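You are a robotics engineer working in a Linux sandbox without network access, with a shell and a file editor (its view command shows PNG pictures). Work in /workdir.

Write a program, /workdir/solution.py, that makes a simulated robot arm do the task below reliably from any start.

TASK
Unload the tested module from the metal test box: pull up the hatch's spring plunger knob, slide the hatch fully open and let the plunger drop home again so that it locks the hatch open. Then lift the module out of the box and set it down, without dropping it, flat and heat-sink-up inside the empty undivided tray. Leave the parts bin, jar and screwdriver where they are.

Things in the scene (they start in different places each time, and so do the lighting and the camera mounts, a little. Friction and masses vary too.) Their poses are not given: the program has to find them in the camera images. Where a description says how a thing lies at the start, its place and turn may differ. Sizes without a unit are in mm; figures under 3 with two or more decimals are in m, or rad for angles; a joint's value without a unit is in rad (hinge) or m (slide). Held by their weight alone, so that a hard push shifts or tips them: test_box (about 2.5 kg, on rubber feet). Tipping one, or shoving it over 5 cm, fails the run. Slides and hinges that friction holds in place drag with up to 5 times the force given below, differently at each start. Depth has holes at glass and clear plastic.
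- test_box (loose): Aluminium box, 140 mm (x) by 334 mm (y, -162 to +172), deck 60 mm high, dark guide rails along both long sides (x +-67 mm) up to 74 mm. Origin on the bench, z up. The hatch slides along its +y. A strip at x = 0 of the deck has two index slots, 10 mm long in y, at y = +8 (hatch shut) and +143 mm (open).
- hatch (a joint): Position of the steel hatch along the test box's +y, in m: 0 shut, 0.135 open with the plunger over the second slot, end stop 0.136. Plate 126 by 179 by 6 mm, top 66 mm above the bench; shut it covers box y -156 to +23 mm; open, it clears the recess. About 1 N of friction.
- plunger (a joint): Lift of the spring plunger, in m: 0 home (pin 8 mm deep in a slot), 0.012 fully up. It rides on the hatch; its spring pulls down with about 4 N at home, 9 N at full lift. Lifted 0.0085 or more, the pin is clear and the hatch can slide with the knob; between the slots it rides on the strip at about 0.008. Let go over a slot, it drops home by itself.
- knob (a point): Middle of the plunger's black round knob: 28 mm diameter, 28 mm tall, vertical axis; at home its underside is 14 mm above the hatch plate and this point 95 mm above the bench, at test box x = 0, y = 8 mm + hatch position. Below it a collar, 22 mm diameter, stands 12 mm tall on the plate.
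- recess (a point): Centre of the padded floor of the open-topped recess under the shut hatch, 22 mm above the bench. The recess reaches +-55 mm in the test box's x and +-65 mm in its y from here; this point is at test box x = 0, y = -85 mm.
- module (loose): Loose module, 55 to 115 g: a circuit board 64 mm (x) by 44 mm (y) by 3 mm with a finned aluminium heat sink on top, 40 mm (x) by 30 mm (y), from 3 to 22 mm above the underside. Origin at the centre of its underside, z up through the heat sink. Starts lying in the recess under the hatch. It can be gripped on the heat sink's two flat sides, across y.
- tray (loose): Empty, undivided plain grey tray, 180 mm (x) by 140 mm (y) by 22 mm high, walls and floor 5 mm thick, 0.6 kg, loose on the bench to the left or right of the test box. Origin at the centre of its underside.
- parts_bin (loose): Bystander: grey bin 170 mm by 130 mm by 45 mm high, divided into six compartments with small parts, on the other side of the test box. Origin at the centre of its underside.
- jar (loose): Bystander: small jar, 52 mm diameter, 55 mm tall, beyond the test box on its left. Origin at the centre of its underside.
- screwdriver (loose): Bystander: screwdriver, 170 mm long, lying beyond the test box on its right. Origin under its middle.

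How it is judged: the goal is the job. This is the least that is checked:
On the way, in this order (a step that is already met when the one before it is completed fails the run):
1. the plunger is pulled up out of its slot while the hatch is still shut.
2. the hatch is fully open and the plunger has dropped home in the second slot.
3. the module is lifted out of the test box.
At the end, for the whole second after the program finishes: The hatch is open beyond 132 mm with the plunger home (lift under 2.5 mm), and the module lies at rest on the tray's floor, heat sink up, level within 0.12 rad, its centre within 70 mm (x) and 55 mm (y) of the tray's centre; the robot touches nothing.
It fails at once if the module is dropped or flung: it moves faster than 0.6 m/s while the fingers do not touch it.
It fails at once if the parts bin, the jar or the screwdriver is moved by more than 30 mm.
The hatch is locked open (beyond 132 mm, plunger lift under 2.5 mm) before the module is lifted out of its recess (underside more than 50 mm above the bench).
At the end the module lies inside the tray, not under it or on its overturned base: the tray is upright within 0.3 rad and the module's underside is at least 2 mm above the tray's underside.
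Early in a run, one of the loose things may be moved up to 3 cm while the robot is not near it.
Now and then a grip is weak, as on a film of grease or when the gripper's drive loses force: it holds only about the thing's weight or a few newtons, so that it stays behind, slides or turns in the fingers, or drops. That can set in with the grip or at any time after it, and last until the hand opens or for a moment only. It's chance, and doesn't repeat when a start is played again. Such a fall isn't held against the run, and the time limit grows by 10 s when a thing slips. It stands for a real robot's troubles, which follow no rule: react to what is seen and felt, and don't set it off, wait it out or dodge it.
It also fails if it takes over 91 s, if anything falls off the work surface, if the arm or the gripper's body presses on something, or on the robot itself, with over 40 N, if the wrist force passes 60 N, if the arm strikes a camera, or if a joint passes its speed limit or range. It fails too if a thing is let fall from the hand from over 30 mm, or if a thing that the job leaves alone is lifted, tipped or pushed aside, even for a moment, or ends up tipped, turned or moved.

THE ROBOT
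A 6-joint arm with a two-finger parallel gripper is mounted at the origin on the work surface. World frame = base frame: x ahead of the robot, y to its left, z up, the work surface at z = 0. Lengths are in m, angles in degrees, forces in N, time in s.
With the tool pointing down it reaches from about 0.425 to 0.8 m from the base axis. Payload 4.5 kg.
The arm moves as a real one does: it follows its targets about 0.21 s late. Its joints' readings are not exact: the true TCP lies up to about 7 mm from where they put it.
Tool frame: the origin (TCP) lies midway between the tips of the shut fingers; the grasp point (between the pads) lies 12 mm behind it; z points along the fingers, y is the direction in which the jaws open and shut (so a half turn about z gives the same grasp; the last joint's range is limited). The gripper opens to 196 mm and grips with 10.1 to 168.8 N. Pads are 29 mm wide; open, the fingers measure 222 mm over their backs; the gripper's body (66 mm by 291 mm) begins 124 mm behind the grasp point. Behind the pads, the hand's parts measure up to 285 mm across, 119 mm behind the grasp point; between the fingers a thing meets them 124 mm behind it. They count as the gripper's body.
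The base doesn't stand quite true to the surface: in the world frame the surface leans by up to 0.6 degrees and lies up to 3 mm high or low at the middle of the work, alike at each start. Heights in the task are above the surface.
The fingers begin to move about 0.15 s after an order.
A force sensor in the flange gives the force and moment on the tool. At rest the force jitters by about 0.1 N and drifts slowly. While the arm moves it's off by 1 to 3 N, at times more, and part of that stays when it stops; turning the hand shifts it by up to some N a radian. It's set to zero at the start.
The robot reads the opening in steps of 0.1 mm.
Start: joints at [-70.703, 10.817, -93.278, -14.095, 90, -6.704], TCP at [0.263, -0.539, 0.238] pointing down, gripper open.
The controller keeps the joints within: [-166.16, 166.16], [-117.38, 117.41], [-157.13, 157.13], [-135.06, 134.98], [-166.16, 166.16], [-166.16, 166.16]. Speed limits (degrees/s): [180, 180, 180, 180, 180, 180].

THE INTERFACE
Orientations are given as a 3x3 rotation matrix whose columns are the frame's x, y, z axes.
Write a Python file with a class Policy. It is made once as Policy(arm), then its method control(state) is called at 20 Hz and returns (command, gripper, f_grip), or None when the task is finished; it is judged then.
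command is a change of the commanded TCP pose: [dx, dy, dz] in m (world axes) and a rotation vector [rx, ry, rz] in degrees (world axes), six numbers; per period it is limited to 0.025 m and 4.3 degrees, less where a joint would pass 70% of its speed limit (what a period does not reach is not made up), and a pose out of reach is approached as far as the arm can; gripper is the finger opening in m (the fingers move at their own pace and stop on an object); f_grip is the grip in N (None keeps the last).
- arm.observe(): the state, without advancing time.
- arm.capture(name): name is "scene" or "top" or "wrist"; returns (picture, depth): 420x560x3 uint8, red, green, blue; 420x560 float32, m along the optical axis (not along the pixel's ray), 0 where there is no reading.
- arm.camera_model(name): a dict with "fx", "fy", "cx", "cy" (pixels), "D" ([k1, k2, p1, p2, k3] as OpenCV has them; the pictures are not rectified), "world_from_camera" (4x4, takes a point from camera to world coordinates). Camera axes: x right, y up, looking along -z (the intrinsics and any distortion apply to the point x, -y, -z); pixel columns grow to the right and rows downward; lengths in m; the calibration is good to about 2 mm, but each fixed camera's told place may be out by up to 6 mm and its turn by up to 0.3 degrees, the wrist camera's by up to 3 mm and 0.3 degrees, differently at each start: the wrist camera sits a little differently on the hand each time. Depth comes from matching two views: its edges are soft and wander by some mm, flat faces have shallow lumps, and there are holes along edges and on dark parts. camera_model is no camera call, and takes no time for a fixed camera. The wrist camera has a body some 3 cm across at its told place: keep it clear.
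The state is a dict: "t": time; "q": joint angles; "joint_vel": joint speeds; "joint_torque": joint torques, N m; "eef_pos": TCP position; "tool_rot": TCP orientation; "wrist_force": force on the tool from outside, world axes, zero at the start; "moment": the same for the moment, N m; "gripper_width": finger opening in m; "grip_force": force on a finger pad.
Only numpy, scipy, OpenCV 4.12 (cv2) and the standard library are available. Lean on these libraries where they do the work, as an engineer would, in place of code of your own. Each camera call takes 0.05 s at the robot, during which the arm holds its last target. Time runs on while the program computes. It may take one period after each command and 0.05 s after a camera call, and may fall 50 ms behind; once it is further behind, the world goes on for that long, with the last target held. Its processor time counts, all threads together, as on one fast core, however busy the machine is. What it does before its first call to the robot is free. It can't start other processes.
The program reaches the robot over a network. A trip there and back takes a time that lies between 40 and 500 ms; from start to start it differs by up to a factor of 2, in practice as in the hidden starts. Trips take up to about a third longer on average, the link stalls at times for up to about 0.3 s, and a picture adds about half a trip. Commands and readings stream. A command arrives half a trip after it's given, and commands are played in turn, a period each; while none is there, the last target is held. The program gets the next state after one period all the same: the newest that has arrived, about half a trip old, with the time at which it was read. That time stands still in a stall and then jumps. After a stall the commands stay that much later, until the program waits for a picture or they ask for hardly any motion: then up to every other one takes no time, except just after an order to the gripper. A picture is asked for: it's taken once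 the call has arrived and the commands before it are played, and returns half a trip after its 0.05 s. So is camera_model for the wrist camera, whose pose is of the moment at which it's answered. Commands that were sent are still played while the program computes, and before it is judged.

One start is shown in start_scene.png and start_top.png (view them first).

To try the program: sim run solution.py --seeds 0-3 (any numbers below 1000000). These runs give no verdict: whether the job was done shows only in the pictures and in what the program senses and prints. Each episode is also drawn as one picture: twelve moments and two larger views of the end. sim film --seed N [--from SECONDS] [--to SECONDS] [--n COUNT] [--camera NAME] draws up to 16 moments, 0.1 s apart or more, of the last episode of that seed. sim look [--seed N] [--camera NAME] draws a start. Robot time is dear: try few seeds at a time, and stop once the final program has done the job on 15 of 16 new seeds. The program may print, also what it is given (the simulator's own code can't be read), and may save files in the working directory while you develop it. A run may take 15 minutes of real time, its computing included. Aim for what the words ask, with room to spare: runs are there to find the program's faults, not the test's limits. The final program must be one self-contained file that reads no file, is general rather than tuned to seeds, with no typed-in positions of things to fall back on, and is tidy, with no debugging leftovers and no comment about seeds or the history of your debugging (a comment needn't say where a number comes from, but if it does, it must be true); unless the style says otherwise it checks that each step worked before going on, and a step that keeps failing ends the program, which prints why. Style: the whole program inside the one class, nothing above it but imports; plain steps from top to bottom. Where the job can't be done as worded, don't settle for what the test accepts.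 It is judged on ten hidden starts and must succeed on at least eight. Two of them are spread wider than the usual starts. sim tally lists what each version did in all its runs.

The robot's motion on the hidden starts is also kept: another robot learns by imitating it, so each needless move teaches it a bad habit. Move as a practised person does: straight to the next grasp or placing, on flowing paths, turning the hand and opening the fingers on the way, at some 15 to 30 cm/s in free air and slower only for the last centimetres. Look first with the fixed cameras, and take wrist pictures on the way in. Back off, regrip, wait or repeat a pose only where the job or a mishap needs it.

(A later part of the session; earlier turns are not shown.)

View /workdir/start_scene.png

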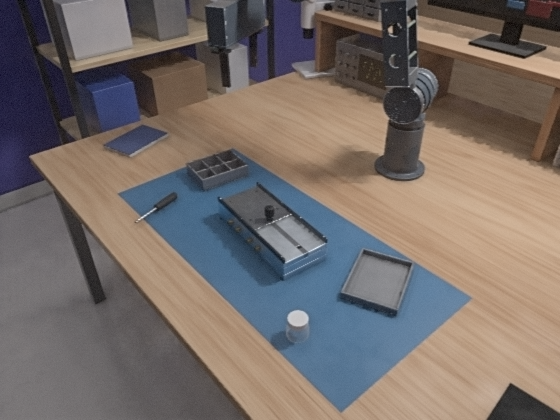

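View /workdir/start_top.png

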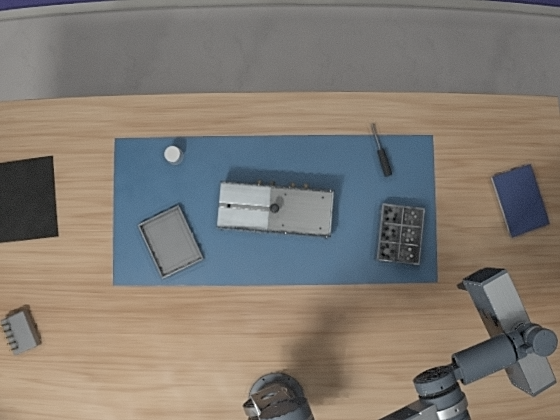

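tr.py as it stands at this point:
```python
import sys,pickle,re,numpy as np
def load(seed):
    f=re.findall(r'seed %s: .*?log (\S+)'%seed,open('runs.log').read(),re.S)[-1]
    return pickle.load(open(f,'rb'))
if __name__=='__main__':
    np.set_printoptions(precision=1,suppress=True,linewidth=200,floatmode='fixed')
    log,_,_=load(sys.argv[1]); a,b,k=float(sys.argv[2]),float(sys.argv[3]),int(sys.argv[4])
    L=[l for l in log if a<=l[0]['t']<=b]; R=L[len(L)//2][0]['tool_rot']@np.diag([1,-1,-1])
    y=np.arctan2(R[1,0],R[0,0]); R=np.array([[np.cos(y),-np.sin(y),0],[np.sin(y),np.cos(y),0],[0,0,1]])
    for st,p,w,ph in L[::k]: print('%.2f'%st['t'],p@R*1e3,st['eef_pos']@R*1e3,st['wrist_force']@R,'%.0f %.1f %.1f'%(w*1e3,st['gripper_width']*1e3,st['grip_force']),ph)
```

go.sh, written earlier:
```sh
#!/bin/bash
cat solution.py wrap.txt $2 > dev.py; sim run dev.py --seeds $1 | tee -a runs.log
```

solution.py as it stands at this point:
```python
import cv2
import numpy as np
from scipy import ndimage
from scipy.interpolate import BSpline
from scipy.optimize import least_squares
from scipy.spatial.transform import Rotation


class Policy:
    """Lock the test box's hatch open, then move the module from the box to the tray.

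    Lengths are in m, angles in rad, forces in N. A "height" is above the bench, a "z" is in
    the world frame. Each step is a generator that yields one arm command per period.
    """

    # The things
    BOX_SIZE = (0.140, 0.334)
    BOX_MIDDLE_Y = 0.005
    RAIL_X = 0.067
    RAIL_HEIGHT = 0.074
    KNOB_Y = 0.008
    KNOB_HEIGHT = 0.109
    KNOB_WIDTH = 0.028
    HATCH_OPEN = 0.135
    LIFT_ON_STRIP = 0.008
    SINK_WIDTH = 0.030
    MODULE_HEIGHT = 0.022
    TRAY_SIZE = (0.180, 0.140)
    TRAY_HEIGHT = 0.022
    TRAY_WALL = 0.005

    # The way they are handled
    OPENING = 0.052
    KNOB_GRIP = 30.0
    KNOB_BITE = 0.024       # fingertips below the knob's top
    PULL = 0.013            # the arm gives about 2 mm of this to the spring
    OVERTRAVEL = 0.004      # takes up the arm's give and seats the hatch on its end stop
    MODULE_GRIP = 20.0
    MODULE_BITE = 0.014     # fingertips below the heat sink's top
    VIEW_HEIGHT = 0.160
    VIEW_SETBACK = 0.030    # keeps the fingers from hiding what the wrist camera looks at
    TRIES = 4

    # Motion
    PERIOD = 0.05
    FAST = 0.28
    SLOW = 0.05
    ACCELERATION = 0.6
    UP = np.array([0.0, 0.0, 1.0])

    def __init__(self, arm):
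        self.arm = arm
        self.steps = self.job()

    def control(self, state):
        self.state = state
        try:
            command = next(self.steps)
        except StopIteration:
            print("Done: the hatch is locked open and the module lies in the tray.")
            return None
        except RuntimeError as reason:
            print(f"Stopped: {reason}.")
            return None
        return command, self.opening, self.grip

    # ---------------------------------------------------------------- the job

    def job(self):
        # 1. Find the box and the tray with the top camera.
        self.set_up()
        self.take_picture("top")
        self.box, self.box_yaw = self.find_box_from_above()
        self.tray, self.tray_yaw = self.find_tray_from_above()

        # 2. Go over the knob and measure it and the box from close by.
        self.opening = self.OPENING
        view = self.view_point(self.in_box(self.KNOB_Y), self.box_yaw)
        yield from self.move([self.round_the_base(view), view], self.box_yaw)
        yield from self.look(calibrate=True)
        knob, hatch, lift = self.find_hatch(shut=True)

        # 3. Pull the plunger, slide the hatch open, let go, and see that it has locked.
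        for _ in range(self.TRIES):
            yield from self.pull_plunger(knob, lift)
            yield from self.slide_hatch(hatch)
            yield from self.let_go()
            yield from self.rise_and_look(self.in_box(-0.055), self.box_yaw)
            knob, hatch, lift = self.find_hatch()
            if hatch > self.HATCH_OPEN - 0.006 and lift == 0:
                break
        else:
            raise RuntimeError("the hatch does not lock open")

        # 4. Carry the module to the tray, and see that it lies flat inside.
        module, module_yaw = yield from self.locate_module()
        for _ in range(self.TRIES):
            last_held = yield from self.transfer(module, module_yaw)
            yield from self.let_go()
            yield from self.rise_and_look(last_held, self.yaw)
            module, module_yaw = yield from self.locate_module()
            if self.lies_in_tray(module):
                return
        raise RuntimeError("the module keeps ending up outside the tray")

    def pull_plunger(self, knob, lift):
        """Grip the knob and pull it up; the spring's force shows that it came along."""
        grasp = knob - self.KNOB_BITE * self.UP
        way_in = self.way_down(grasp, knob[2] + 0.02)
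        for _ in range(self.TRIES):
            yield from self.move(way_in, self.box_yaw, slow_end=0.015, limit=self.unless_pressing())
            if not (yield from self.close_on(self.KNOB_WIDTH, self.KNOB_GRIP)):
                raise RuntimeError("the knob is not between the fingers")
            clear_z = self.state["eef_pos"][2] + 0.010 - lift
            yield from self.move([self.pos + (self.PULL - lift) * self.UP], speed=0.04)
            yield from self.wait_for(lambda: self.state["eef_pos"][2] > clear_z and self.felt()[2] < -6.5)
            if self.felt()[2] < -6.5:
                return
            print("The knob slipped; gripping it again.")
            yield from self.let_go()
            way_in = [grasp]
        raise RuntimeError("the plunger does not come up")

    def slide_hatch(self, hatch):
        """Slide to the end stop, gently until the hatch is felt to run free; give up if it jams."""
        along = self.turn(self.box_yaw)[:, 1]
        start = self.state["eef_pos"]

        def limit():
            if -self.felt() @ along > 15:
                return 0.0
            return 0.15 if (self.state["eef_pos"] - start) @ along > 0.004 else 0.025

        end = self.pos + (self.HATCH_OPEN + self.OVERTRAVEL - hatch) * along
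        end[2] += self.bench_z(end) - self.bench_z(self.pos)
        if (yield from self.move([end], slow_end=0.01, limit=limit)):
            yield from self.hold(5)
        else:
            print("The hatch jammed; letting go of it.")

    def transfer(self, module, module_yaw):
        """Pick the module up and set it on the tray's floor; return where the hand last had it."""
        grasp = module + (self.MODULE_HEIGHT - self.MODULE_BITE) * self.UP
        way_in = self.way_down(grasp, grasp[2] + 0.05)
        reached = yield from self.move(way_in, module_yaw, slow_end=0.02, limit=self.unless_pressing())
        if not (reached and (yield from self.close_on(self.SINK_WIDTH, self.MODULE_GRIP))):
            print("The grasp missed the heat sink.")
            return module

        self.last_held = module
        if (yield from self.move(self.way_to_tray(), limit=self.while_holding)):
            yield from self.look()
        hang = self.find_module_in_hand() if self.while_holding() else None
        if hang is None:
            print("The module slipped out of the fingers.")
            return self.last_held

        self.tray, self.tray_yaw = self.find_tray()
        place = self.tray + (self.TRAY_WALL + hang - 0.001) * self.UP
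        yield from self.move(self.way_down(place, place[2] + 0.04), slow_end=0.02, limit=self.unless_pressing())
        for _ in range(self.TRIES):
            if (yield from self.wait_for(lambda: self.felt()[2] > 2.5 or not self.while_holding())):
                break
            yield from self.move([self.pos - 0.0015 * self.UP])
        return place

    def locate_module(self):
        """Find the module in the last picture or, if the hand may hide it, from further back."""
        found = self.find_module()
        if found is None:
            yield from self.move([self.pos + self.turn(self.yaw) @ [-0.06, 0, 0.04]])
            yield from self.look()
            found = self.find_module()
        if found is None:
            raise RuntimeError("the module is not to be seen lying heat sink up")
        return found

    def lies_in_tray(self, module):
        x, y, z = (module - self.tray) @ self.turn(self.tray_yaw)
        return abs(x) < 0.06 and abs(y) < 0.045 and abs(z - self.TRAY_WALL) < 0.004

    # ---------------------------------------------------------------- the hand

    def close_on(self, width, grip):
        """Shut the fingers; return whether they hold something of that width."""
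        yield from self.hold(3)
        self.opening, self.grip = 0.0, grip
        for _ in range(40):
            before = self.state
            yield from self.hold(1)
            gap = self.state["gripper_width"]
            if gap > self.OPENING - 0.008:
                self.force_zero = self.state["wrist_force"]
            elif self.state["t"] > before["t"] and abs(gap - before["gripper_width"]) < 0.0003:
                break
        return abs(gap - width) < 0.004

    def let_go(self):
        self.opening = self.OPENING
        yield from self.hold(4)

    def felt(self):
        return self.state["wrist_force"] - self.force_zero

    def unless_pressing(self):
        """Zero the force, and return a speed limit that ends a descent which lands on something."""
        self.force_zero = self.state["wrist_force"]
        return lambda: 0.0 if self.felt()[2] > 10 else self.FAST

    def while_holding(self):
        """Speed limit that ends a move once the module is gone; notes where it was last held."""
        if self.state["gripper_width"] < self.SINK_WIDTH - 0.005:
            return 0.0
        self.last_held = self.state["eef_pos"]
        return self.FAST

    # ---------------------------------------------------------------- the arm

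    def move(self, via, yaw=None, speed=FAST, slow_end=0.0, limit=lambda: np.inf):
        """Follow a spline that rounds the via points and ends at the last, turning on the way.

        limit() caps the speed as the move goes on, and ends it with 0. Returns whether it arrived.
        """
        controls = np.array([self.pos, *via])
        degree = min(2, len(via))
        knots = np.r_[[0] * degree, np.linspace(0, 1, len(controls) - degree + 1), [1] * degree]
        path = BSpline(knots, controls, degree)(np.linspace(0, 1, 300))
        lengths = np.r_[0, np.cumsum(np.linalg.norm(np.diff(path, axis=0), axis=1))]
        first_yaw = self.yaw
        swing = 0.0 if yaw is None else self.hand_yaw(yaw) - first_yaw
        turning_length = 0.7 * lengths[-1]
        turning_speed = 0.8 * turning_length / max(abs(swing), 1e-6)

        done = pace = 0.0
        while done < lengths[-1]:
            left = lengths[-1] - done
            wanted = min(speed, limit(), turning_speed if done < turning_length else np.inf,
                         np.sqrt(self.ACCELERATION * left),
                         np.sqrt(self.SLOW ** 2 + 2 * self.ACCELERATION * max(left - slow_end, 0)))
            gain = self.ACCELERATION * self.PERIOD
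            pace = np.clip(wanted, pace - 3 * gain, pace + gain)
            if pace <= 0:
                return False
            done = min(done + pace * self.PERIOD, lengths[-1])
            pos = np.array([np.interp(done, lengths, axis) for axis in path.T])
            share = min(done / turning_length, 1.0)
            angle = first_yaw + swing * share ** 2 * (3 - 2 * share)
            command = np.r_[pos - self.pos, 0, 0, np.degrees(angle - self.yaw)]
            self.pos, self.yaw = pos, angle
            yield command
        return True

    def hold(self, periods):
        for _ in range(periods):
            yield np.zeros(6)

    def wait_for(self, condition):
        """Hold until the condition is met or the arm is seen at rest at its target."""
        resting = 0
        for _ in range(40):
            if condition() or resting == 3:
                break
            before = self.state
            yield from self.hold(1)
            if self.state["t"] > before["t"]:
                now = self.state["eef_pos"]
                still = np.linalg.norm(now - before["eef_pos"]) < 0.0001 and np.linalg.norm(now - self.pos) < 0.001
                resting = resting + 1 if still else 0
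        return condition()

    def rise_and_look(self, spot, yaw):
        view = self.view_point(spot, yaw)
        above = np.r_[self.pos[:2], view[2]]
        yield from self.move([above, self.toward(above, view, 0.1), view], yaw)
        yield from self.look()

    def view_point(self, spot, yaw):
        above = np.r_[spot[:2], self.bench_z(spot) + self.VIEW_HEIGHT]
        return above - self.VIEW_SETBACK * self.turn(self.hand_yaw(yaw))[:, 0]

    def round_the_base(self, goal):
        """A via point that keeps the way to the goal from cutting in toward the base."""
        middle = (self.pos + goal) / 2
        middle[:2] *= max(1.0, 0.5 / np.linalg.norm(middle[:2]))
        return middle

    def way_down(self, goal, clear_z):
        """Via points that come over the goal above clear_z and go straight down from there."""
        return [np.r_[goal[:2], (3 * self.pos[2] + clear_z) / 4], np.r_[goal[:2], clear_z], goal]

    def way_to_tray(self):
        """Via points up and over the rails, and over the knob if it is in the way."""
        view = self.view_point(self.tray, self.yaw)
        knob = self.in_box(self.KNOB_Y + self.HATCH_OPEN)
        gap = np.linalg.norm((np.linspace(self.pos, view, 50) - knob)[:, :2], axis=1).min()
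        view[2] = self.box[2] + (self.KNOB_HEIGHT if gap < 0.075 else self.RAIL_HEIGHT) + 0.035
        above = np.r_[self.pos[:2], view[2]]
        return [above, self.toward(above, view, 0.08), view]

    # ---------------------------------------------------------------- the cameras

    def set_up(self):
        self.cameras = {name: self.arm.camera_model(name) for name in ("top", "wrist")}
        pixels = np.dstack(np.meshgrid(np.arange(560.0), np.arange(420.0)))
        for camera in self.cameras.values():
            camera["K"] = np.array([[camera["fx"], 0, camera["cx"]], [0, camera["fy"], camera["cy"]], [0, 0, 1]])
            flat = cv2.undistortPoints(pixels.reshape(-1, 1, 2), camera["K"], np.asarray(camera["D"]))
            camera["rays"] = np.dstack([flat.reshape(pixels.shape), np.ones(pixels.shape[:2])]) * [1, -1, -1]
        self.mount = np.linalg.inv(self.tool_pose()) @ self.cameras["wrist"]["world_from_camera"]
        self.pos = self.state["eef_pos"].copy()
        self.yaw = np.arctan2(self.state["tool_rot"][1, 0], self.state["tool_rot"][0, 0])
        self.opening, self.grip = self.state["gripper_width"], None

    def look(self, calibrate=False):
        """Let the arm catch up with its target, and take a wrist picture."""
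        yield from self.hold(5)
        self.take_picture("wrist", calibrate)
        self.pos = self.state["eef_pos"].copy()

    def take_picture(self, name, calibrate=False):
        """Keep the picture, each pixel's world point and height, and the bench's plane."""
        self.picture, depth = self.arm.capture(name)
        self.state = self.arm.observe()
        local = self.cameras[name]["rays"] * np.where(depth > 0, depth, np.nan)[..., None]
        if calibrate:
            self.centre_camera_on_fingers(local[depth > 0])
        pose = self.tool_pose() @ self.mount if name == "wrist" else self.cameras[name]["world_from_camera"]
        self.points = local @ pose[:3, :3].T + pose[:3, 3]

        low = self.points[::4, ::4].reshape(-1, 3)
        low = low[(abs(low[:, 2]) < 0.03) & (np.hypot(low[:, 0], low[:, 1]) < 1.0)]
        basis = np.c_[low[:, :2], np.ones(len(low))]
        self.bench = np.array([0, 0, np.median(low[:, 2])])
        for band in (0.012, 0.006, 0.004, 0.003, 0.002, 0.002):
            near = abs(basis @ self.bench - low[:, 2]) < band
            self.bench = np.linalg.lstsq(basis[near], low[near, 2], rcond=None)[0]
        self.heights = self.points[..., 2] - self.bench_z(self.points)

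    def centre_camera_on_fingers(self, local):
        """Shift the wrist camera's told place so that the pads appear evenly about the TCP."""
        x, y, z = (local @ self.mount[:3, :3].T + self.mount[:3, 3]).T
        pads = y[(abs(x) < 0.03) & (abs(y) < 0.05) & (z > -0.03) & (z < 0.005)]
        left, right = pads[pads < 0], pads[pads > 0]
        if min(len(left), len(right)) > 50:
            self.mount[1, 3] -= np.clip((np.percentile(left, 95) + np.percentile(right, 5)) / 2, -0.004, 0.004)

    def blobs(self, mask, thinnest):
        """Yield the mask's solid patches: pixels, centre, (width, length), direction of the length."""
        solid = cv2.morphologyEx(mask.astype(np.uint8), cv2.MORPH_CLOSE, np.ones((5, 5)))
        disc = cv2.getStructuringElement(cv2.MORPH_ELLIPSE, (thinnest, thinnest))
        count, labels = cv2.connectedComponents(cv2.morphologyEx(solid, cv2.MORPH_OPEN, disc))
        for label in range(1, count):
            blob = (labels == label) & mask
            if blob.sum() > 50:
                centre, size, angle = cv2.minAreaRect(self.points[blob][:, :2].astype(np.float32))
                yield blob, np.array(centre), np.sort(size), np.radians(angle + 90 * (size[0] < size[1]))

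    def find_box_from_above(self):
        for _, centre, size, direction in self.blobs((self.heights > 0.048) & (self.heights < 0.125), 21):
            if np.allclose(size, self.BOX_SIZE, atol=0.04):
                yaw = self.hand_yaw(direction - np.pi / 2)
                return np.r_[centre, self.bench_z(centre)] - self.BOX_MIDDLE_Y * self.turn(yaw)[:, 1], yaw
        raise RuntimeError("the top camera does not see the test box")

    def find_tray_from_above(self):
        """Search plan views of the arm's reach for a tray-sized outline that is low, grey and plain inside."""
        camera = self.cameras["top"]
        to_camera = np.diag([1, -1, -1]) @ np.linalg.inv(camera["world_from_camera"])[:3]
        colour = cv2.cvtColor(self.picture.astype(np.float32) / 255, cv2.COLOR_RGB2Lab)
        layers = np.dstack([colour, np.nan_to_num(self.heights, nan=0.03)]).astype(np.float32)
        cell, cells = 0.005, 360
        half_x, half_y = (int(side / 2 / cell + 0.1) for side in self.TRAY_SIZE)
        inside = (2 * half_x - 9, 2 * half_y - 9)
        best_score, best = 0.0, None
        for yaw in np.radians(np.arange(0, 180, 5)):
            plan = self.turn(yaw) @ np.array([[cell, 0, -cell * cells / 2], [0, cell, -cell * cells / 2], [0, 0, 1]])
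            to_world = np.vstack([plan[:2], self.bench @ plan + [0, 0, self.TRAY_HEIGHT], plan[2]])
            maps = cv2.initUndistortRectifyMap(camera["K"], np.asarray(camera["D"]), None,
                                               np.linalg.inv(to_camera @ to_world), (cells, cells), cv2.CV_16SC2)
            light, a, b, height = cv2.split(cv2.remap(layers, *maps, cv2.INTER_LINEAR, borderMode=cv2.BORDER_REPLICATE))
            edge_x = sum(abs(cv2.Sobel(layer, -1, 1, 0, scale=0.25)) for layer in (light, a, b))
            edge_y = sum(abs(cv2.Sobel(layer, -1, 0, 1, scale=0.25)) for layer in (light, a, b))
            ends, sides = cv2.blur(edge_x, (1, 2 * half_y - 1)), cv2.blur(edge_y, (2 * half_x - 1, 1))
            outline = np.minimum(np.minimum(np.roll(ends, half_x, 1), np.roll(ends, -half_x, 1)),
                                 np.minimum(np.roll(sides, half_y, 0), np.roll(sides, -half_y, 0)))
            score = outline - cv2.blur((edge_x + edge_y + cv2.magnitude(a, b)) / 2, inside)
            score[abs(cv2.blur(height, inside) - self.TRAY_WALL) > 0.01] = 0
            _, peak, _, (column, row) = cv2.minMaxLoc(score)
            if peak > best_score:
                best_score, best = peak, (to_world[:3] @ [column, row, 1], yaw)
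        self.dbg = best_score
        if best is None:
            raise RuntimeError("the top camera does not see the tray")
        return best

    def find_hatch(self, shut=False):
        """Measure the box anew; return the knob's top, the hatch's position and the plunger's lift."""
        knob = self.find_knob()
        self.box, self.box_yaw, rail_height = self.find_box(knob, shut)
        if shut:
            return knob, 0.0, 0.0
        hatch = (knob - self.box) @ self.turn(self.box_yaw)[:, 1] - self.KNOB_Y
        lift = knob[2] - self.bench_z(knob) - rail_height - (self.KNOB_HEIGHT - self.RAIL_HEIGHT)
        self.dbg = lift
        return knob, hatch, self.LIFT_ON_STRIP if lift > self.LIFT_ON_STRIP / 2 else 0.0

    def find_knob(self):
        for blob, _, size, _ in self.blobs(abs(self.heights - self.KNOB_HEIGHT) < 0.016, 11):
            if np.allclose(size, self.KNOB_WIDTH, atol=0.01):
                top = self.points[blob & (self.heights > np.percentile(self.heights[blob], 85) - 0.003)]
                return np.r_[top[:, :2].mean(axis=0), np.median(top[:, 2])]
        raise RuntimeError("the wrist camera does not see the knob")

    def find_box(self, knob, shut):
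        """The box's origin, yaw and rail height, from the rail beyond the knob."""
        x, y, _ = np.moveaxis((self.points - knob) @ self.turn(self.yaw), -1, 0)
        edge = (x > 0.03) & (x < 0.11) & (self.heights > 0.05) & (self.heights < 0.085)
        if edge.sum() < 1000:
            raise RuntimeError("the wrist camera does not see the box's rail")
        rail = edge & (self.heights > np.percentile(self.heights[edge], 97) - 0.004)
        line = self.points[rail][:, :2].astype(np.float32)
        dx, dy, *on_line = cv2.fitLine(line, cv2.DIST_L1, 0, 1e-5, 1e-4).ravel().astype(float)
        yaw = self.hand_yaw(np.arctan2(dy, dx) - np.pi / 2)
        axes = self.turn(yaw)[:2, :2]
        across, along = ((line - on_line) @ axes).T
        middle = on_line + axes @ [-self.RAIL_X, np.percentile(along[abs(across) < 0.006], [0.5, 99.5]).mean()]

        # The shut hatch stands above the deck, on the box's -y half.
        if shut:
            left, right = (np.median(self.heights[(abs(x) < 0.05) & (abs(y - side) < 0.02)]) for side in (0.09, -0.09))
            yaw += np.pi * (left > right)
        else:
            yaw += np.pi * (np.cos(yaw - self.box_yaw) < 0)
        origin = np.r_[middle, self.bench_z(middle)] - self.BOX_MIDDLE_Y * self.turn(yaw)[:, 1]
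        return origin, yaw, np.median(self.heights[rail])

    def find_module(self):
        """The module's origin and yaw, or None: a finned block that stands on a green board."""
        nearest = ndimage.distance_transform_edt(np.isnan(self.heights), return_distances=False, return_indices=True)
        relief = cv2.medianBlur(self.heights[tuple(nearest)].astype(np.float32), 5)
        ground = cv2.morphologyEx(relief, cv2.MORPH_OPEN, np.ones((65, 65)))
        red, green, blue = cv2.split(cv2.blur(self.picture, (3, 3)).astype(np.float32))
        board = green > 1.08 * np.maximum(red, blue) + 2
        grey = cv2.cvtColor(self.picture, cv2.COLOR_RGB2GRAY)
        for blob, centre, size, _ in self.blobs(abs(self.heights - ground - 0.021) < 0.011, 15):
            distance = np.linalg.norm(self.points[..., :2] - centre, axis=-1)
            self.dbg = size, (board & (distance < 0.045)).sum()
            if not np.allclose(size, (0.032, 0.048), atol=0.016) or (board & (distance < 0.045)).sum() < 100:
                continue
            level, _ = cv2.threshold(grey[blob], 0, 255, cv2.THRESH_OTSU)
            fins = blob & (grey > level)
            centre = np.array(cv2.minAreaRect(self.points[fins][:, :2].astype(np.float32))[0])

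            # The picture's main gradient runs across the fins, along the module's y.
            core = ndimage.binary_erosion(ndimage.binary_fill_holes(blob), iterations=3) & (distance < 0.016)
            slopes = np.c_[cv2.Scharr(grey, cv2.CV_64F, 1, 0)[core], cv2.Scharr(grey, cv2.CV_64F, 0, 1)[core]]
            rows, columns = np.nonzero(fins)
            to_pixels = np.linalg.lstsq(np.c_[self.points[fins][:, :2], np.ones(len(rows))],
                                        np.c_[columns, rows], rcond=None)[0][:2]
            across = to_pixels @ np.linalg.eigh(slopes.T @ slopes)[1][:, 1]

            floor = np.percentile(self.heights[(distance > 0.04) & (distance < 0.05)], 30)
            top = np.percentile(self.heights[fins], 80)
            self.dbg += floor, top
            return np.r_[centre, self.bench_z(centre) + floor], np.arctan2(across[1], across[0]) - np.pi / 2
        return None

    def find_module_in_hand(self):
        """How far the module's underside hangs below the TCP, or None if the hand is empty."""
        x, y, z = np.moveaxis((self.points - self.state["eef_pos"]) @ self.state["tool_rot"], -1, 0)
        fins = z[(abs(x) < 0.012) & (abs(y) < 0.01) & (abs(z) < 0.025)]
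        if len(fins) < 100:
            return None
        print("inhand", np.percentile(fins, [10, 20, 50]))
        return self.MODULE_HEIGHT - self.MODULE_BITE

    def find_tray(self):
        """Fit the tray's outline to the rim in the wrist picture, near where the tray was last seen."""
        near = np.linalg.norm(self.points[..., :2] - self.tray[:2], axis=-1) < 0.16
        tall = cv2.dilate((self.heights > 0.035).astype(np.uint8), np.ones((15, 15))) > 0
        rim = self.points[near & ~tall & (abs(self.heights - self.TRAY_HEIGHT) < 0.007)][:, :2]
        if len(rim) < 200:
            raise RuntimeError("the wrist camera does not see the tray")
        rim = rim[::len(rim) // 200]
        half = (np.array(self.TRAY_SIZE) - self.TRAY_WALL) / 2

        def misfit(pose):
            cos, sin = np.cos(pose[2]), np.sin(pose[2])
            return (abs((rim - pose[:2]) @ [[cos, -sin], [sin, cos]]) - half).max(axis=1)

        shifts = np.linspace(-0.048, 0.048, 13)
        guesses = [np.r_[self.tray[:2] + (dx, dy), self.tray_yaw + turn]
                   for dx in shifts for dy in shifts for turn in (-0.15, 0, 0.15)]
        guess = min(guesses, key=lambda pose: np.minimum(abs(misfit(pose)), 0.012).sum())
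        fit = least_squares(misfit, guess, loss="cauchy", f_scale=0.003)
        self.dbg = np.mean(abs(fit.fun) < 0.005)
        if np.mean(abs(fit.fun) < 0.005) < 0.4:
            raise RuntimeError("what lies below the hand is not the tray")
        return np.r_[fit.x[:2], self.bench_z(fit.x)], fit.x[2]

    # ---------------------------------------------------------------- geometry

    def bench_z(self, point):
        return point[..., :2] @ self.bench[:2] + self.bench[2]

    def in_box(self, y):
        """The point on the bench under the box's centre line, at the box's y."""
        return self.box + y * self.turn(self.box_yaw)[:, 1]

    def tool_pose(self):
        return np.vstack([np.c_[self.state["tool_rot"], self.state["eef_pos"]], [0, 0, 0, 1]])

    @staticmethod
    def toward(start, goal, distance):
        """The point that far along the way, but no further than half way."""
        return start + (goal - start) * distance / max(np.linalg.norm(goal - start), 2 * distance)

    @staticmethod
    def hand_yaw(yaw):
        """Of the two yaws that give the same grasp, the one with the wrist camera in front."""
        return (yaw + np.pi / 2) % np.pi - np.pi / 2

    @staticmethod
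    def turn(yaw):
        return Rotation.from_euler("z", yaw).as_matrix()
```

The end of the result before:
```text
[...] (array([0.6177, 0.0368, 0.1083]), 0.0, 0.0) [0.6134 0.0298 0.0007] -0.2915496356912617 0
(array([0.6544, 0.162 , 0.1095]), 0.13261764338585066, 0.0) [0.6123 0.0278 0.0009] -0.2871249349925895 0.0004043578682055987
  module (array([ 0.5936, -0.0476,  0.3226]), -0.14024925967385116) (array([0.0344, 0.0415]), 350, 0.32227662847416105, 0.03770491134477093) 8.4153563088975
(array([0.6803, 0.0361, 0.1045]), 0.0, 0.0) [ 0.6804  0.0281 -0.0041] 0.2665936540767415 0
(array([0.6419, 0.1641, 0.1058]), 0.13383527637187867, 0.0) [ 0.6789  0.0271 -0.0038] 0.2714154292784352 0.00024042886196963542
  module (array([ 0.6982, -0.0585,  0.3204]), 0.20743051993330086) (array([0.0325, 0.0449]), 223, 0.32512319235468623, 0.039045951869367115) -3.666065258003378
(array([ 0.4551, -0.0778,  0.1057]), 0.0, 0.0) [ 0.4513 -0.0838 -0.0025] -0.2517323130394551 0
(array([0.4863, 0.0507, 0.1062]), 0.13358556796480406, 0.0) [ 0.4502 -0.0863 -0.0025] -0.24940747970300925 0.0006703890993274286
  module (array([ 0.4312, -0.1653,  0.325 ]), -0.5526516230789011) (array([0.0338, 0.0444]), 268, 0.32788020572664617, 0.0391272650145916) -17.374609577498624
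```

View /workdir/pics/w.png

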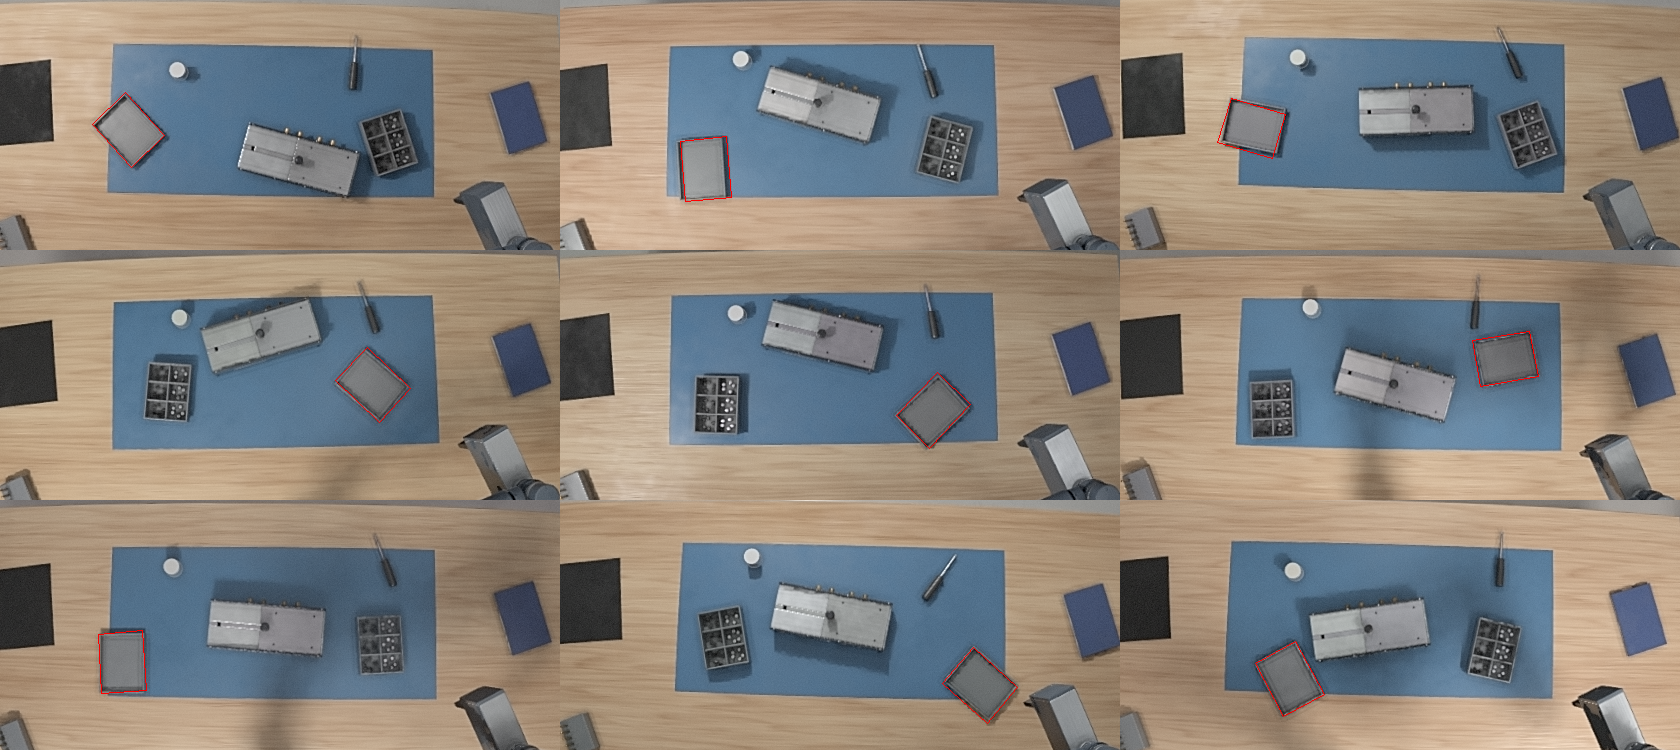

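```bash
cd /workdir; python3 - <<'E'
s=open('solution.py').read()
s=s.replace("""            floor = np.percentile(self.heights[(distance > 0.04) & (distance < 0.05)], 30)
            top = np.percentile(self.heights[fins], 80)
            self.dbg += floor, top
            return np.r_[centre, self.bench_z(centre) + floor], np""","""            # Depth blurs the fins low, so their top only bounds the height of the floor around.
            top = np.percentile(self.heights[fins], 80)
            floor = np.median(self.heights[(abs(distance - 0.04) < 0.006) & (self.heights < top)])
            self.dbg += floor, top
            floor = np.clip(floor, top - 0.020, top - 0.013)
            return np.r_[centre, self.bench_z(centre) + floor], np""")
open('solution.py','w').write(s)
E
./go.sh 3-5; python3 tr.py 3 5 30 3 | cut -c1-150
```

```text
seed 3: ran (25.18 s, 0.68 s of it while the program computed)
  peaks (forces smoothed over 0.04 s; joint_speed as a share of its limit): {'wrist_N': 17.5, 'joint_speed': 0.23}
  printed:
    log data/r_15227577850.pkl
    0.72 find_box_from_above [ 0.5911 -0.0512 -0.0017  0.0664]  cpu 0.01
    0.72 find_tray_from_above [0.5255 0.4545 0.0227 1.309 ] 21.240493774414062 cpu 0.45
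    4.60 find_knob [ 0.5858 -0.0397  0.1063]  cpu 0.00
    4.60 find_box [ 0.5842 -0.0479 -0.0021  0.0441  0.0728]  cpu 0.02
    4.60 find_hatch [ 0.5858 -0.0397  0.1063  0.      0.    ]  cpu 0.02
    12.07 find_knob [0.5771 0.0946 0.1078]  cpu 0.00
    12.07 find_box [ 0.5829 -0.0468 -0.0019  0.0451  0.0729]  cpu 0.02
    12.07 find_hatch [0.5771 0.0946 0.1078 0.1336 0.    ] 0.00044906657882144707 cpu 0.02
    12.07 find_module [ 0.5791 -0.1321  0.0191 -0.1885] (array([0.0336, 0.0432]), 350, 0.021776927598108904, 0.03852462731900322) cpu 0.06
    inhand [-0.012  -0.0113 -0.0082]
    18.14 find_module_in_hand 0.007999999999999998  cpu 0.01
    18.14 find_tray [0.5544 0.444  0.0011 1.3994] 1.0 cpu 0.03
    22.19 find_module None (array([0.031 , 0.0421]), 92) cpu 0.04
    23.68 find_module None (array([0.0332, 0.0425]), 11) cpu 0.04
    Stopped: the module is not to be seen lying heat sink up.
seed 4: ran (14.25 s, 0.22 s of it while the program computed)
  peaks (forces smoothed over 0.04 s; joint_speed as a share of its limit): {'wrist_N': 11.8, 'joint_speed': 0.19}
  printed:
    log data/r_15227611060.pkl
    0.53 find_box_from_above [ 0.5376  0.0076 -0.0004 -0.2607]  cpu 0.00
    0.53 find_tray_from_above [ 0.6244 -0.3164  0.019   1.7453] 13.147588729858398 cpu 0.40
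    4.26 find_knob [0.5418 0.0121 0.1044]  cpu 0.00
    4.26 find_box [ 0.5375  0.0035 -0.0036 -0.2502  0.0726]  cpu 0.02
    4.26 find_hatch [0.5418 0.0121 0.1044 0.     0.    ]  cpu 0.03
    11.41 find_knob [0.5716 0.1421 0.1052]  cpu 0.00
    11.41 find_box [ 0.5354  0.0053 -0.0035 -0.248   0.0726]  cpu 0.01
    11.41 find_hatch [0.5716 0.1421 0.1052 0.1335 0.    ] 0.0003846810177257076 cpu 0.02
    11.41 find_module None (array([0.0154, 0.017 ]), 0) cpu 0.04
    12.83 find_module None (array([0.007 , 0.0363]), 0) cpu 0.04
    Stopped: the module is not to be seen lying heat sink up.
seed 5: ran (21.27 s, 0.52 s of it while the program computed)
  peaks (forces smoothed over 0.04 s; joint_speed as a share of its limit): {'wrist_N': 12.02, 'joint_speed': 0.29}
  printed:
    log data/r_15227624744.pkl
    0.59 find_box_from_above [ 0.6677  0.0234 -0.0002 -0.2354]  cpu 0.01
    0.59 find_tray_from_above [ 0.4419 -0.2934  0.0198  2.3562] 14.3899507522583 cpu 0.47
    4.62 find_knob [0.6711 0.0289 0.1066]  cpu 0.00
    4.62 find_box [ 0.6671  0.0212 -0.0009 -0.257   0.0722]  cpu 0.01
    4.62 find_hatch [0.6711 0.0289 0.1066 0.     0.    ]  cpu 0.02
    11.60 find_knob [0.7036 0.1567 0.1066]  cpu 0.00
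    11.60 find_box [ 0.667   0.0214 -0.001  -0.2579  0.0724]  cpu 0.01
    11.60 find_hatch [0.7036 0.1567 0.1066 0.1322 0.    ] -0.00018027816686874698 cpu 0.02
    11.60 find_module [ 0.6496 -0.0639  0.0203 -0.3177] (array([0.0321, 0.0427]), 539, 0.02160447861090974, 0.03831195408510953) cpu 0.05
    inhand [-0.0103 -0.0095 -0.0064]
    16.29 find_module_in_hand 0.007999999999999998  cpu 0.01
    16.29 find_tray [ 0.4143 -0.2855 -0.0024  2.301 ] 1.0 cpu 0.03
    19.83 find_module [ 0.4132 -0.2862  0.0025 -0.3184] (array([0.03 , 0.043]), 278, 0.004625161646997683, 0.020832096792403332) cpu 0.05
    Done: the hatch is locked open and the module lies in the tray.
seed 3 drawn, picture: /workdir/pics/film_15_3.png
seed 4 drawn, picture: /workdir/pics/film_15_4.png
seed 5 drawn, picture: /workdir/pics/film_15_5.png
3 run
5.03 [582.8  70.9 124.0] [559.4  60.4 158.9] [-3.6 -0.8 -0.5] 52 52.0 0.0 job:85 pull_plunger:111 move:250
5.16 [582.8  70.9 102.6] [560.2  60.7 158.7] [-3.9 -1.2 -0.9] 52 52.0 0.0 job:85 pull_plunger:111 move:250
5.31 [582.8  70.9  92.6] [566.9  63.7 155.9] [-2.9 -1.0  0.3] 52 52.0 0.0 job:85 pull_plunger:111 move:250
5.48 [582.8  70.9  85.1] [579.3  69.1 140.7] [-2.0 -0.6  0.6] 52 52.0 0.0 job:85 pull_plunger:111 move:250
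5.62 [582.8  70.9  82.3] [582.8  70.7 121.6] [-1.7 -0.4 -1.4] 52 52.0 0.0 job:85 pull_plunger:112 close_on:186 hold:255
5.78 [582.8  70.9  82.3] [583.5  71.3 103.0] [-1.6 -0.7 -1.5] 0 52.0 0.0 job:85 pull_plunger:112 close_on:190 hold:255
5.93 [582.8  70.9  82.3] [583.5  71.3  91.9] [-2.6  0.0 -0.6] 0 52.0 0.0 job:85 pull_plunger:112 close_on:190 hold:255
6.08 [582.8  70.9  82.3] [583.2  71.3  85.5] [-2.3 -0.1 -0.8] 0 52.0 0.0 job:85 pull_plunger:112 close_on:190 hold:255
6.21 [582.8  70.9  82.3] [583.1  71.3  83.3] [-2.4 -0.6 -0.1] 0 52.0 0.0 job:85 pull_plunger:112 close_on:190 hold:255
6.34 [582.8  70.9  82.3] [583.1  71.3  82.7] [-2.2 -0.3 -0.0] 0 39.9 0.0 job:85 pull_plunger:112 close_on:190 hold:255
6.50 [582.8  70.9  83.8] [583.2  71.0  82.6] [-3.0 -2.1  1.7] 0 27.3 30.0 job:85 pull_plunger:115 move:250
6.65 [582.8  70.9  89.8] [583.2  71.0  82.6] [-3.2 -2.1  3.1] 0 27.3 30.0 job:85 pull_plunger:115 move:250
6.80 [582.8  70.9  95.3] [583.2  71.0  82.6] [-3.4 -2.7  4.2] 0 27.3 30.0 job:85 pull_plunger:115 move:250
6.97 [582.8  70.9  95.3] [583.2  71.0  82.5] [-3.2 -3.1  4.9] 0 27.3 30.0 job:85 pull_plunger:116 wait_for:264 hold:255
7.04 [582.8  70.9  95.3] [582.8  71.0  82.7] [ 6.1 -4.6 -5.6] 0 27.3 30.0 job:85 pull_plunger:116 wait_for:264 hold:255
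7.26 [582.8  70.9  95.3] [582.2  71.5  88.3] [ 5.4 -1.3 -7.8] 0 27.3 30.0 job:85 pull_plunger:116 wait_for:264 hold:255
7.42 [582.8  70.9  95.3] [582.1  71.9  91.8] [ 5.5 -0.2 -9.4] 0 27.3 30.0 job:85 pull_plunger:116 wait_for:264 hold:255
7.58 [582.8  70.9  95.3] [581.8  71.9  92.5] [ 5.2 -0.8 -9.9] 0 27.3 30.0 job:85 pull_plunger:116 wait_for:264 hold:255
7.72 [581.9  74.5  95.3] [581.8  71.9  92.7] [ 5.3 -0.7 -9.6] 0 27.3 30.0 job:86 slide_hatch:136 move:250
7.80 [581.1  78.2  95.4] [581.8  71.9  92.7] [ 5.5 -0.8 -9.9] 0 27.3 30.0 job:86 slide_hatch:136 move:250
8.00 [580.2  81.8  95.4] [581.8  71.9  92.8] [ 5.4 -0.5 -9.7] 0 27.3 30.0 job:86 slide_hatch:136 move:250
8.16 [579.3  85.5  95.4] [581.6  73.3  92.9] [  3.1  -1.7 -10.3] 0 27.3 30.0 job:86 slide_hatch:136 move:250
8.31 [578.1  90.6  95.5] [580.9  76.3  93.1] [ 2.0 -2.1 -9.2] 0 27.3 30.0 job:86 slide_hatch:136 move:250
8.47 [574.2 107.4  95.6] [580.1  80.1  93.9] [-0.6 -2.4 -9.7] 0 27.3 30.0 job:86 slide_hatch:136 move:250
8.62 [569.0 129.3  95.8] [579.3  83.6  94.4] [ -1.4  -2.0 -10.2] 0 27.3 30.0 job:86 slide_hatch:136 move:250
8.78 [563.8 151.1  96.0] [578.4  87.5  94.7] [ -2.2  -2.9 -10.2] 0 27.3 30.0 job:86 slide_hatch:136 move:250
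8.90 [558.6 173.0  96.2] [576.6  95.1  94.8] [ -2.5  -4.7 -10.3] 0 27.3 30.0 job:86 slide_hatch:136 move:250
9.07 [554.2 191.6  96.4] [572.2 114.2  95.0] [ -4.4  -3.6 -10.0] 0 27.3 30.0 job:86 slide_hatch:136 move:250
9.17 [551.9 201.1  96.5] [569.0 128.0  95.1] [-5.8 -4.2 -9.3] 0 27.3 30.0 job:86 slide_hatch:136 move:250
9.32 [550.7 206.1  96.5] [563.5 150.7  95.3] [ -4.9  -5.1 -10.5] 0 27.3 30.0 job:86 slide_hatch:136 move:250
9.49 [550.7 206.1  96.5] [557.8 174.1  95.7] [ -2.3  -3.0 -17.1] 0 27.3 30.0 job:86 slide_hatch:137 hold:255
9.64 [550.7 206.1  96.5] [554.2 190.7  96.0] [ -3.2  -1.4 -18.4] 52 27.3 30.0 job:87 let_go:200 hold:255
9.81 [550.7 206.1  96.5] [552.0 201.5  96.3] [ -2.8  -1.8 -17.7] 52 27.3 30.0 job:87 let_go:200 hold:255
9.94 [550.8 205.8 105.5] [551.3 204.7  96.4] [ -1.9  -4.0 -17.0] 52 27.3 30.0 job:88 rise_and_look:274 move:250
10.10 [551.1 201.7 127.5] [551.1 205.8  96.4] [ -1.5  -3.8 -17.9] 52 27.3 30.0 job:88 rise_and_look:274 move:250
10.26 [552.9 178.4 153.5] [552.9 207.8  98.4] [-2.3 -1.7 -1.2] 52 45.4 0.0 job:88 rise_and_look:274 move:250
10.38 [556.0 137.0 157.4] [552.1 207.6  99.6] [-3.0 -0.8 -3.2] 52 51.5 0.0 job:88 rise_and_look:274 move:250
10.49 [559.1  96.9 157.4] [551.3 207.2 105.3] [-3.7 -0.3 -1.6] 52 52.0 0.0 job:88 rise_and_look:274 move:250
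10.70 [561.6  63.5 157.4] [552.3 198.3 132.0] [-2.3  1.8 -1.5] 52 52.0 0.0 job:88 rise_and_look:274 move:250
10.80 [563.6  37.1 157.4] [554.2 183.0 146.0] [-3.3  1.7  0.6] 52 52.0 0.0 job:88 rise_and_look:274 move:250
10.97 [565.1  17.7 157.4] [558.4 141.7 156.9] [-1.7  0.3 -0.6] 52 52.0 0.0 job:88 rise_and_look:274 move:250
11.18 [566.0   5.7 157.4] [562.0  92.0 158.9] [-2.1 -1.2 -1.3] 52 52.0 0.0 job:88 rise_and_look:274 move:250
11.33 [566.3   2.0 157.4] [563.9  62.5 159.1] [-3.1  0.1 -0.9] 52 52.0 0.0 job:88 rise_and_look:275 look:316 hold:255
11.48 [566.3   2.0 157.4] [565.2  38.4 158.7] [-4.1 -0.6 -2.1] 52 52.0 0.0 job:88 rise_and_look:275 look:316 hold:255
12.18 [569.3   0.4 155.1] [566.4   2.7 157.3] [-2.5  0.1 -1.2] 52 52.0 0.0 job:98 transfer:145 move:250
12.30 [580.2  -9.2 144.6] [566.4   2.6 157.3] [-2.4  0.1 -1.3] 52 52.0 0.0 job:98 transfer:145 move:250
12.49 [592.6 -20.2 118.4] [566.5   2.5 157.3] [-2.4  0.4 -1.1] 52 52.0 0.0 job:98 transfer:145 move:250
12.65 [593.6 -21.1  85.7] [568.4   0.6 155.4] [-3.4 -0.2 -0.4] 52 52.0 0.0 job:98 transfer:145 move:250
12.78 [593.6 -21.1  59.9] [575.1  -5.0 149.7] [-3.5  0.6  0.7] 52 52.0 0.0 job:98 transfer:145 move:250
12.93 [593.6 -21.1  45.2] [586.3 -14.7 132.9] [-1.2 -0.5 -1.0] 52 52.0 0.0 job:98 transfer:145 move:250
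13.08 [593.6 -21.1  37.7] [593.1 -20.4 105.4] [-2.4 -0.7 -0.5] 52 52.0 0.0 job:98 transfer:145 move:250
13.22 [593.6 -21.1  30.2] [594.4 -21.7  78.9] [-3.0 -1.2 -0.8] 52 52.0 0.0 job:98 transfer:145 move:250
13.35 [593.6 -21.1  27.1] [594.3 -22.0  60.0] [-1.9 -0.9 -1.5] 52 52.0 0.0 job:98 transfer:146 close_on:186 hold:255
13.53 [593.6 -21.1  27.1] [594.2 -22.1  44.8] [-1.7 -0.0 -2.2] 0 52.0 0.0 job:98 transfer:146 close_on:190 hold:255
13.69 [593.6 -21.1  27.1] [594.2 -22.0  36.8] [-2.2 -0.6  0.1] 0 52.0 0.0 job:98 transfer:146 close_on:190 hold:255
13.82 [593.6 -21.1  27.1] [593.9 -22.0  31.1] [-1.5 -0.7 -0.4] 0 52.0 0.0 job:98 transfer:146 close_on:190 hold:255
13.95 [593.6 -21.1  27.1] [593.8 -22.0  28.4] [-2.3  0.3 -0.6] 0 52.0 0.0 job:98 transfer:146 close_on:190 hold:255
14.07 [593.6 -21.1  27.1] [593.8 -22.0  27.6] [-2.5  0.2 -0.6] 0 41.5 0.0 job:98 transfer:146 close_on:190 hold:255
14.28 [593.6 -21.1  28.6] [593.9 -22.0  27.5] [-6.1 -0.1  4.8] 0 30.0 20.0 job:98 transfer:151 move:250
14.43 [593.6 -21.0  42.1] [593.9 -22.0  27.5] [-6.7  0.0  5.6] 0 30.0 20.0 job:98 transfer:151 move:250
14.59 [593.1 -19.6  69.1] [593.9 -22.0  27.4] [-5.9  0.2  4.7] 0 30.0 20.0 job:98 transfer:151 move:250
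14.75 [591.0 -13.3 108.0] [593.6 -21.9  27.5] [-2.0  0.5 -1.9] 0 30.0 20.0 job:98 transfer:151 move:250
14.90 [583.4   9.1 140.8] [592.7 -21.8  32.1] [-2.7 -0.7 -3.5] 0 30.0 20.0 job:98 transfer:151 move:250
14.93 [569.9  48.7 142.1] [592.8 -21.8  34.1] [-2.5 -0.7 -3.4] 0 30.0 20.0 job:98 transfer:151 move:250
15.15 [556.3  88.4 142.1] [592.9 -20.4  62.0] [-1.0 -0.0 -2.3] 0 30.0 20.0 job:98 transfer:151 move:250
15.32 [542.8 128.2 142.1] [592.3 -14.8  98.6] [-2.8  0.1  0.8] 0 30.0 20.0 job:98 transfer:151 move:250
15.46 [529.3 168.0 142.1] [589.1  -6.8 120.0] [-1.4 -2.9 -2.5] 0 30.0 20.0 job:98 transfer:151 move:250
15.60 [515.7 207.7 142.1] [582.2  16.4 136.1] [-1.5 -1.2 -0.9] 0 30.0 20.0 job:98 transfer:151 move:250
15.75 [502.2 247.5 142.1] [570.3  52.1 141.2] [-1.4 -0.8 -1.7] 0 30.0 20.0 job:98 transfer:151 move:250
15.90 [488.7 287.2 142.1] [556.7  90.9 142.1] [-2.8 -0.7 -2.0] 0 30.0 20.0 job:98 transfer:151 move:250
16.09 [475.2 327.0 142.1] [539.4 141.4 142.3] [-3.4 -1.2 -2.5] 0 30.0 20.0 job:98 transfer:151 move:250
16.20 [461.6 366.8 142.1] [529.7 170.0 142.3] [-1.9 -0.2 -1.9] 0 30.0 20.0 job:98 transfer:151 move:250
16.34 [448.1 406.5 142.1] [516.6 207.4 142.5] [-1.8 -2.2 -2.1] 0 30.0 20.0 job:98 transfer:151 move:250
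16.49 [434.8 445.6 142.1] [503.4 247.2 143.1] [-2.1 -1.2 -2.3] 0 30.0 20.0 job:98 transfer:151 move:250
16.68 [423.4 479.1 142.1] [486.9 295.7 143.2] [-2.0 -0.9 -1.5] 0 30.0 20.0 job:98 transfer:151 move:250
16.82 [414.3 505.9 142.1] [474.2 333.2 143.2] [-1.6 -0.2 -2.2] 0 30.0 20.0 job:98 transfer:151 move:250
16.99 [407.4 526.0 142.1] [458.4 379.6 143.3] [-0.9 -0.8 -1.0] 0 30.0 20.0 job:98 transfer:151 move:250
17.10 [402.9 539.2 142.1] [448.7 408.2 143.3] [-2.0  0.7 -1.2] 0 30.0 20.0 job:98 transfer:151 move:250
17.26 [401.0 545.0 142.1] [435.1 447.8 143.3] [-1.6 -0.8 -3.6] 0 30.0 20.0 job:98 transfer:151 move:250
17.42 [401.0 545.0 142.1] [423.3 481.6 143.3] [-1.9 -1.2 -2.2] 0 30.0 20.0 job:98 transfer:152 look:316 hold:255
17.58 [402.8 543.6 141.6] [413.5 509.6 143.3] [-1.9  0.2 -1.4] 0 30.0 20.0 job:98 transfer:160 move:250
18.29 [415.3 542.9 136.4] [401.3 544.1 142.1] [-1.0 -1.1 -1.3] 0 30.0 20.0 job:98 transfer:160 move:250
18.43 [438.7 541.4 123.3] [401.2 544.3 142.1] [-0.9 -1.6 -1.4] 0 30.0 20.0 job:98 transfer:160 move:250
18.59 [460.3 540.1  94.8] [401.4 544.5 141.9] [-1.6 -1.0 -1.1] 0 30.0 20.0 job:98 transfer:160 move:250
18.74 [461.3 540.1  64.0] [407.0 544.4 139.2] [-3.8  0.0 -1.7] 0 30.0 20.0 job:98 transfer:160 move:250
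18.81 [461.3 540.1  40.3] [413.1 544.1 136.7] [-3.3  0.2 -1.4] 0 30.0 20.0 job:98 transfer:160 move:250
19.01 [461.3 540.1  29.0] [441.3 542.6 118.2] [-1.6 -0.3  0.2] 0 30.0 20.0 job:98 transfer:160 move:250
19.20 [461.3 540.1  21.5] [458.1 541.7  83.6] [-0.5 -0.2 -1.7] 0 30.0 20.0 job:98 transfer:160 move:250
19.32 [461.3 540.1  14.3] [460.7 541.3  60.8] [-1.5 -0.4 -2.0] 0 30.0 20.0 job:98 transfer:160 move:250
19.48 [461.3 540.1  13.1] [461.2 541.0  39.6] [-1.6 -1.1 -3.8] 0 30.0 20.0 job:98 transfer:162 wait_for:264 hold:255
19.63 [461.3 540.1  13.1] [461.3 541.0  28.7] [-1.5 -0.4 -1.4] 0 30.0 20.0 job:98 transfer:162 wait_for:264 hold:255
19.77 [461.3 540.1  13.1] [461.3 541.0  20.8] [-1.2 -1.3 -1.2] 0 30.0 20.0 job:98 transfer:162 wait_for:264 hold:255
19.94 [461.3 540.1  13.1] [461.1 540.8  14.9] [-2.4  0.3 -1.0] 0 30.0 20.0 job:98 transfer:162 wait_for:264 hold:255
20.09 [461.3 540.1  13.1] [461.4 541.1  14.2] [-3.1 -0.2  2.3] 52 30.0 20.0 job:99 let_go:200 hold:255
20.24 [461.3 540.1  14.6] [461.6 541.2  14.1] [-3.7 -0.6  4.7] 52 30.0 20.0 job:100 rise_and_look:274 move:250
20.39 [461.3 540.1  28.1] [461.6 541.3  14.1] [-4.1 -1.0  5.6] 52 30.0 20.0 job:100 rise_and_look:274 move:250
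20.52 [461.1 540.1  55.1] [461.6 541.3  14.0] [-2.8  0.2  0.6] 52 30.7 0.0 job:100 rise_and_look:274 move:250
20.69 [460.5 540.1  92.8] [460.9 540.6  12.9] [-2.0 -0.3 -0.1] 52 50.8 0.0 job:100 rise_and_look:274 move:250
20.82 [459.4 540.1 125.7] [459.9 539.6  15.5] [-2.3 -0.7 -3.1] 52 52.0 0.0 job:100 rise_and_look:274 move:250
20.98 [457.2 540.1 151.4] [460.6 540.2  34.5] [-2.1 -0.4 -2.9] 52 52.0 0.0 job:100 rise_and_look:274 move:250
21.11 [445.6 540.1 161.1] [461.0 540.5  56.7] [-2.7  0.4 -2.2] 52 52.0 0.0 job:100 rise_and_look:274 move:250
21.21 [434.2 540.1 161.1] [461.2 540.8  76.7] [-1.5 -0.2 -1.8] 52 52.0 0.0 job:100 rise_and_look:274 move:250
21.43 [431.3 540.1 161.1] [459.8 540.9 121.4] [-2.4  1.1 -0.6] 52 52.0 0.0 job:100 rise_and_look:275 look:316 hold:255
21.57 [431.3 540.1 161.1] [457.1 540.9 145.3] [-2.0 -0.1  0.6] 52 52.0 0.0 job:100 rise_and_look:275 look:316 hold:255
22.24 [427.5 540.6 163.2] [431.2 540.6 160.8] [-1.5 -0.3 -1.3] 52 52.0 0.0 job:101 locate_module:171 move:250
22.38 [412.6 540.6 173.2] [431.1 540.6 160.9] [-1.7 -0.1 -0.9] 52 52.0 0.0 job:101 locate_module:171 move:250
22.53 [393.0 540.6 186.3] [431.0 540.6 161.0] [-1.2 -0.3 -1.1] 52 52.0 0.0 job:101 locate_module:171 move:250
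22.68 [379.4 540.6 195.3] [428.9 540.9 162.7] [-0.7 -0.7 -0.7] 52 52.0 0.0 job:101 locate_module:171 move:250
22.84 [372.0 540.6 200.3] [421.1 540.8 167.9] [-0.3  0.4 -2.3] 52 52.0 0.0 job:101 locate_module:171 move:250
22.98 [371.3 540.6 200.7] [409.1 540.8 175.7] [-1.3 -0.4 -1.7] 52 52.0 0.0 job:101 locate_module:172 look:316 hold:255
23.13 [371.3 540.6 200.7] [392.4 541.1 187.3] [-2.3  0.3 -0.5] 52 52.0 0.0 job:101 locate_module:172 look:316 hold:255
```

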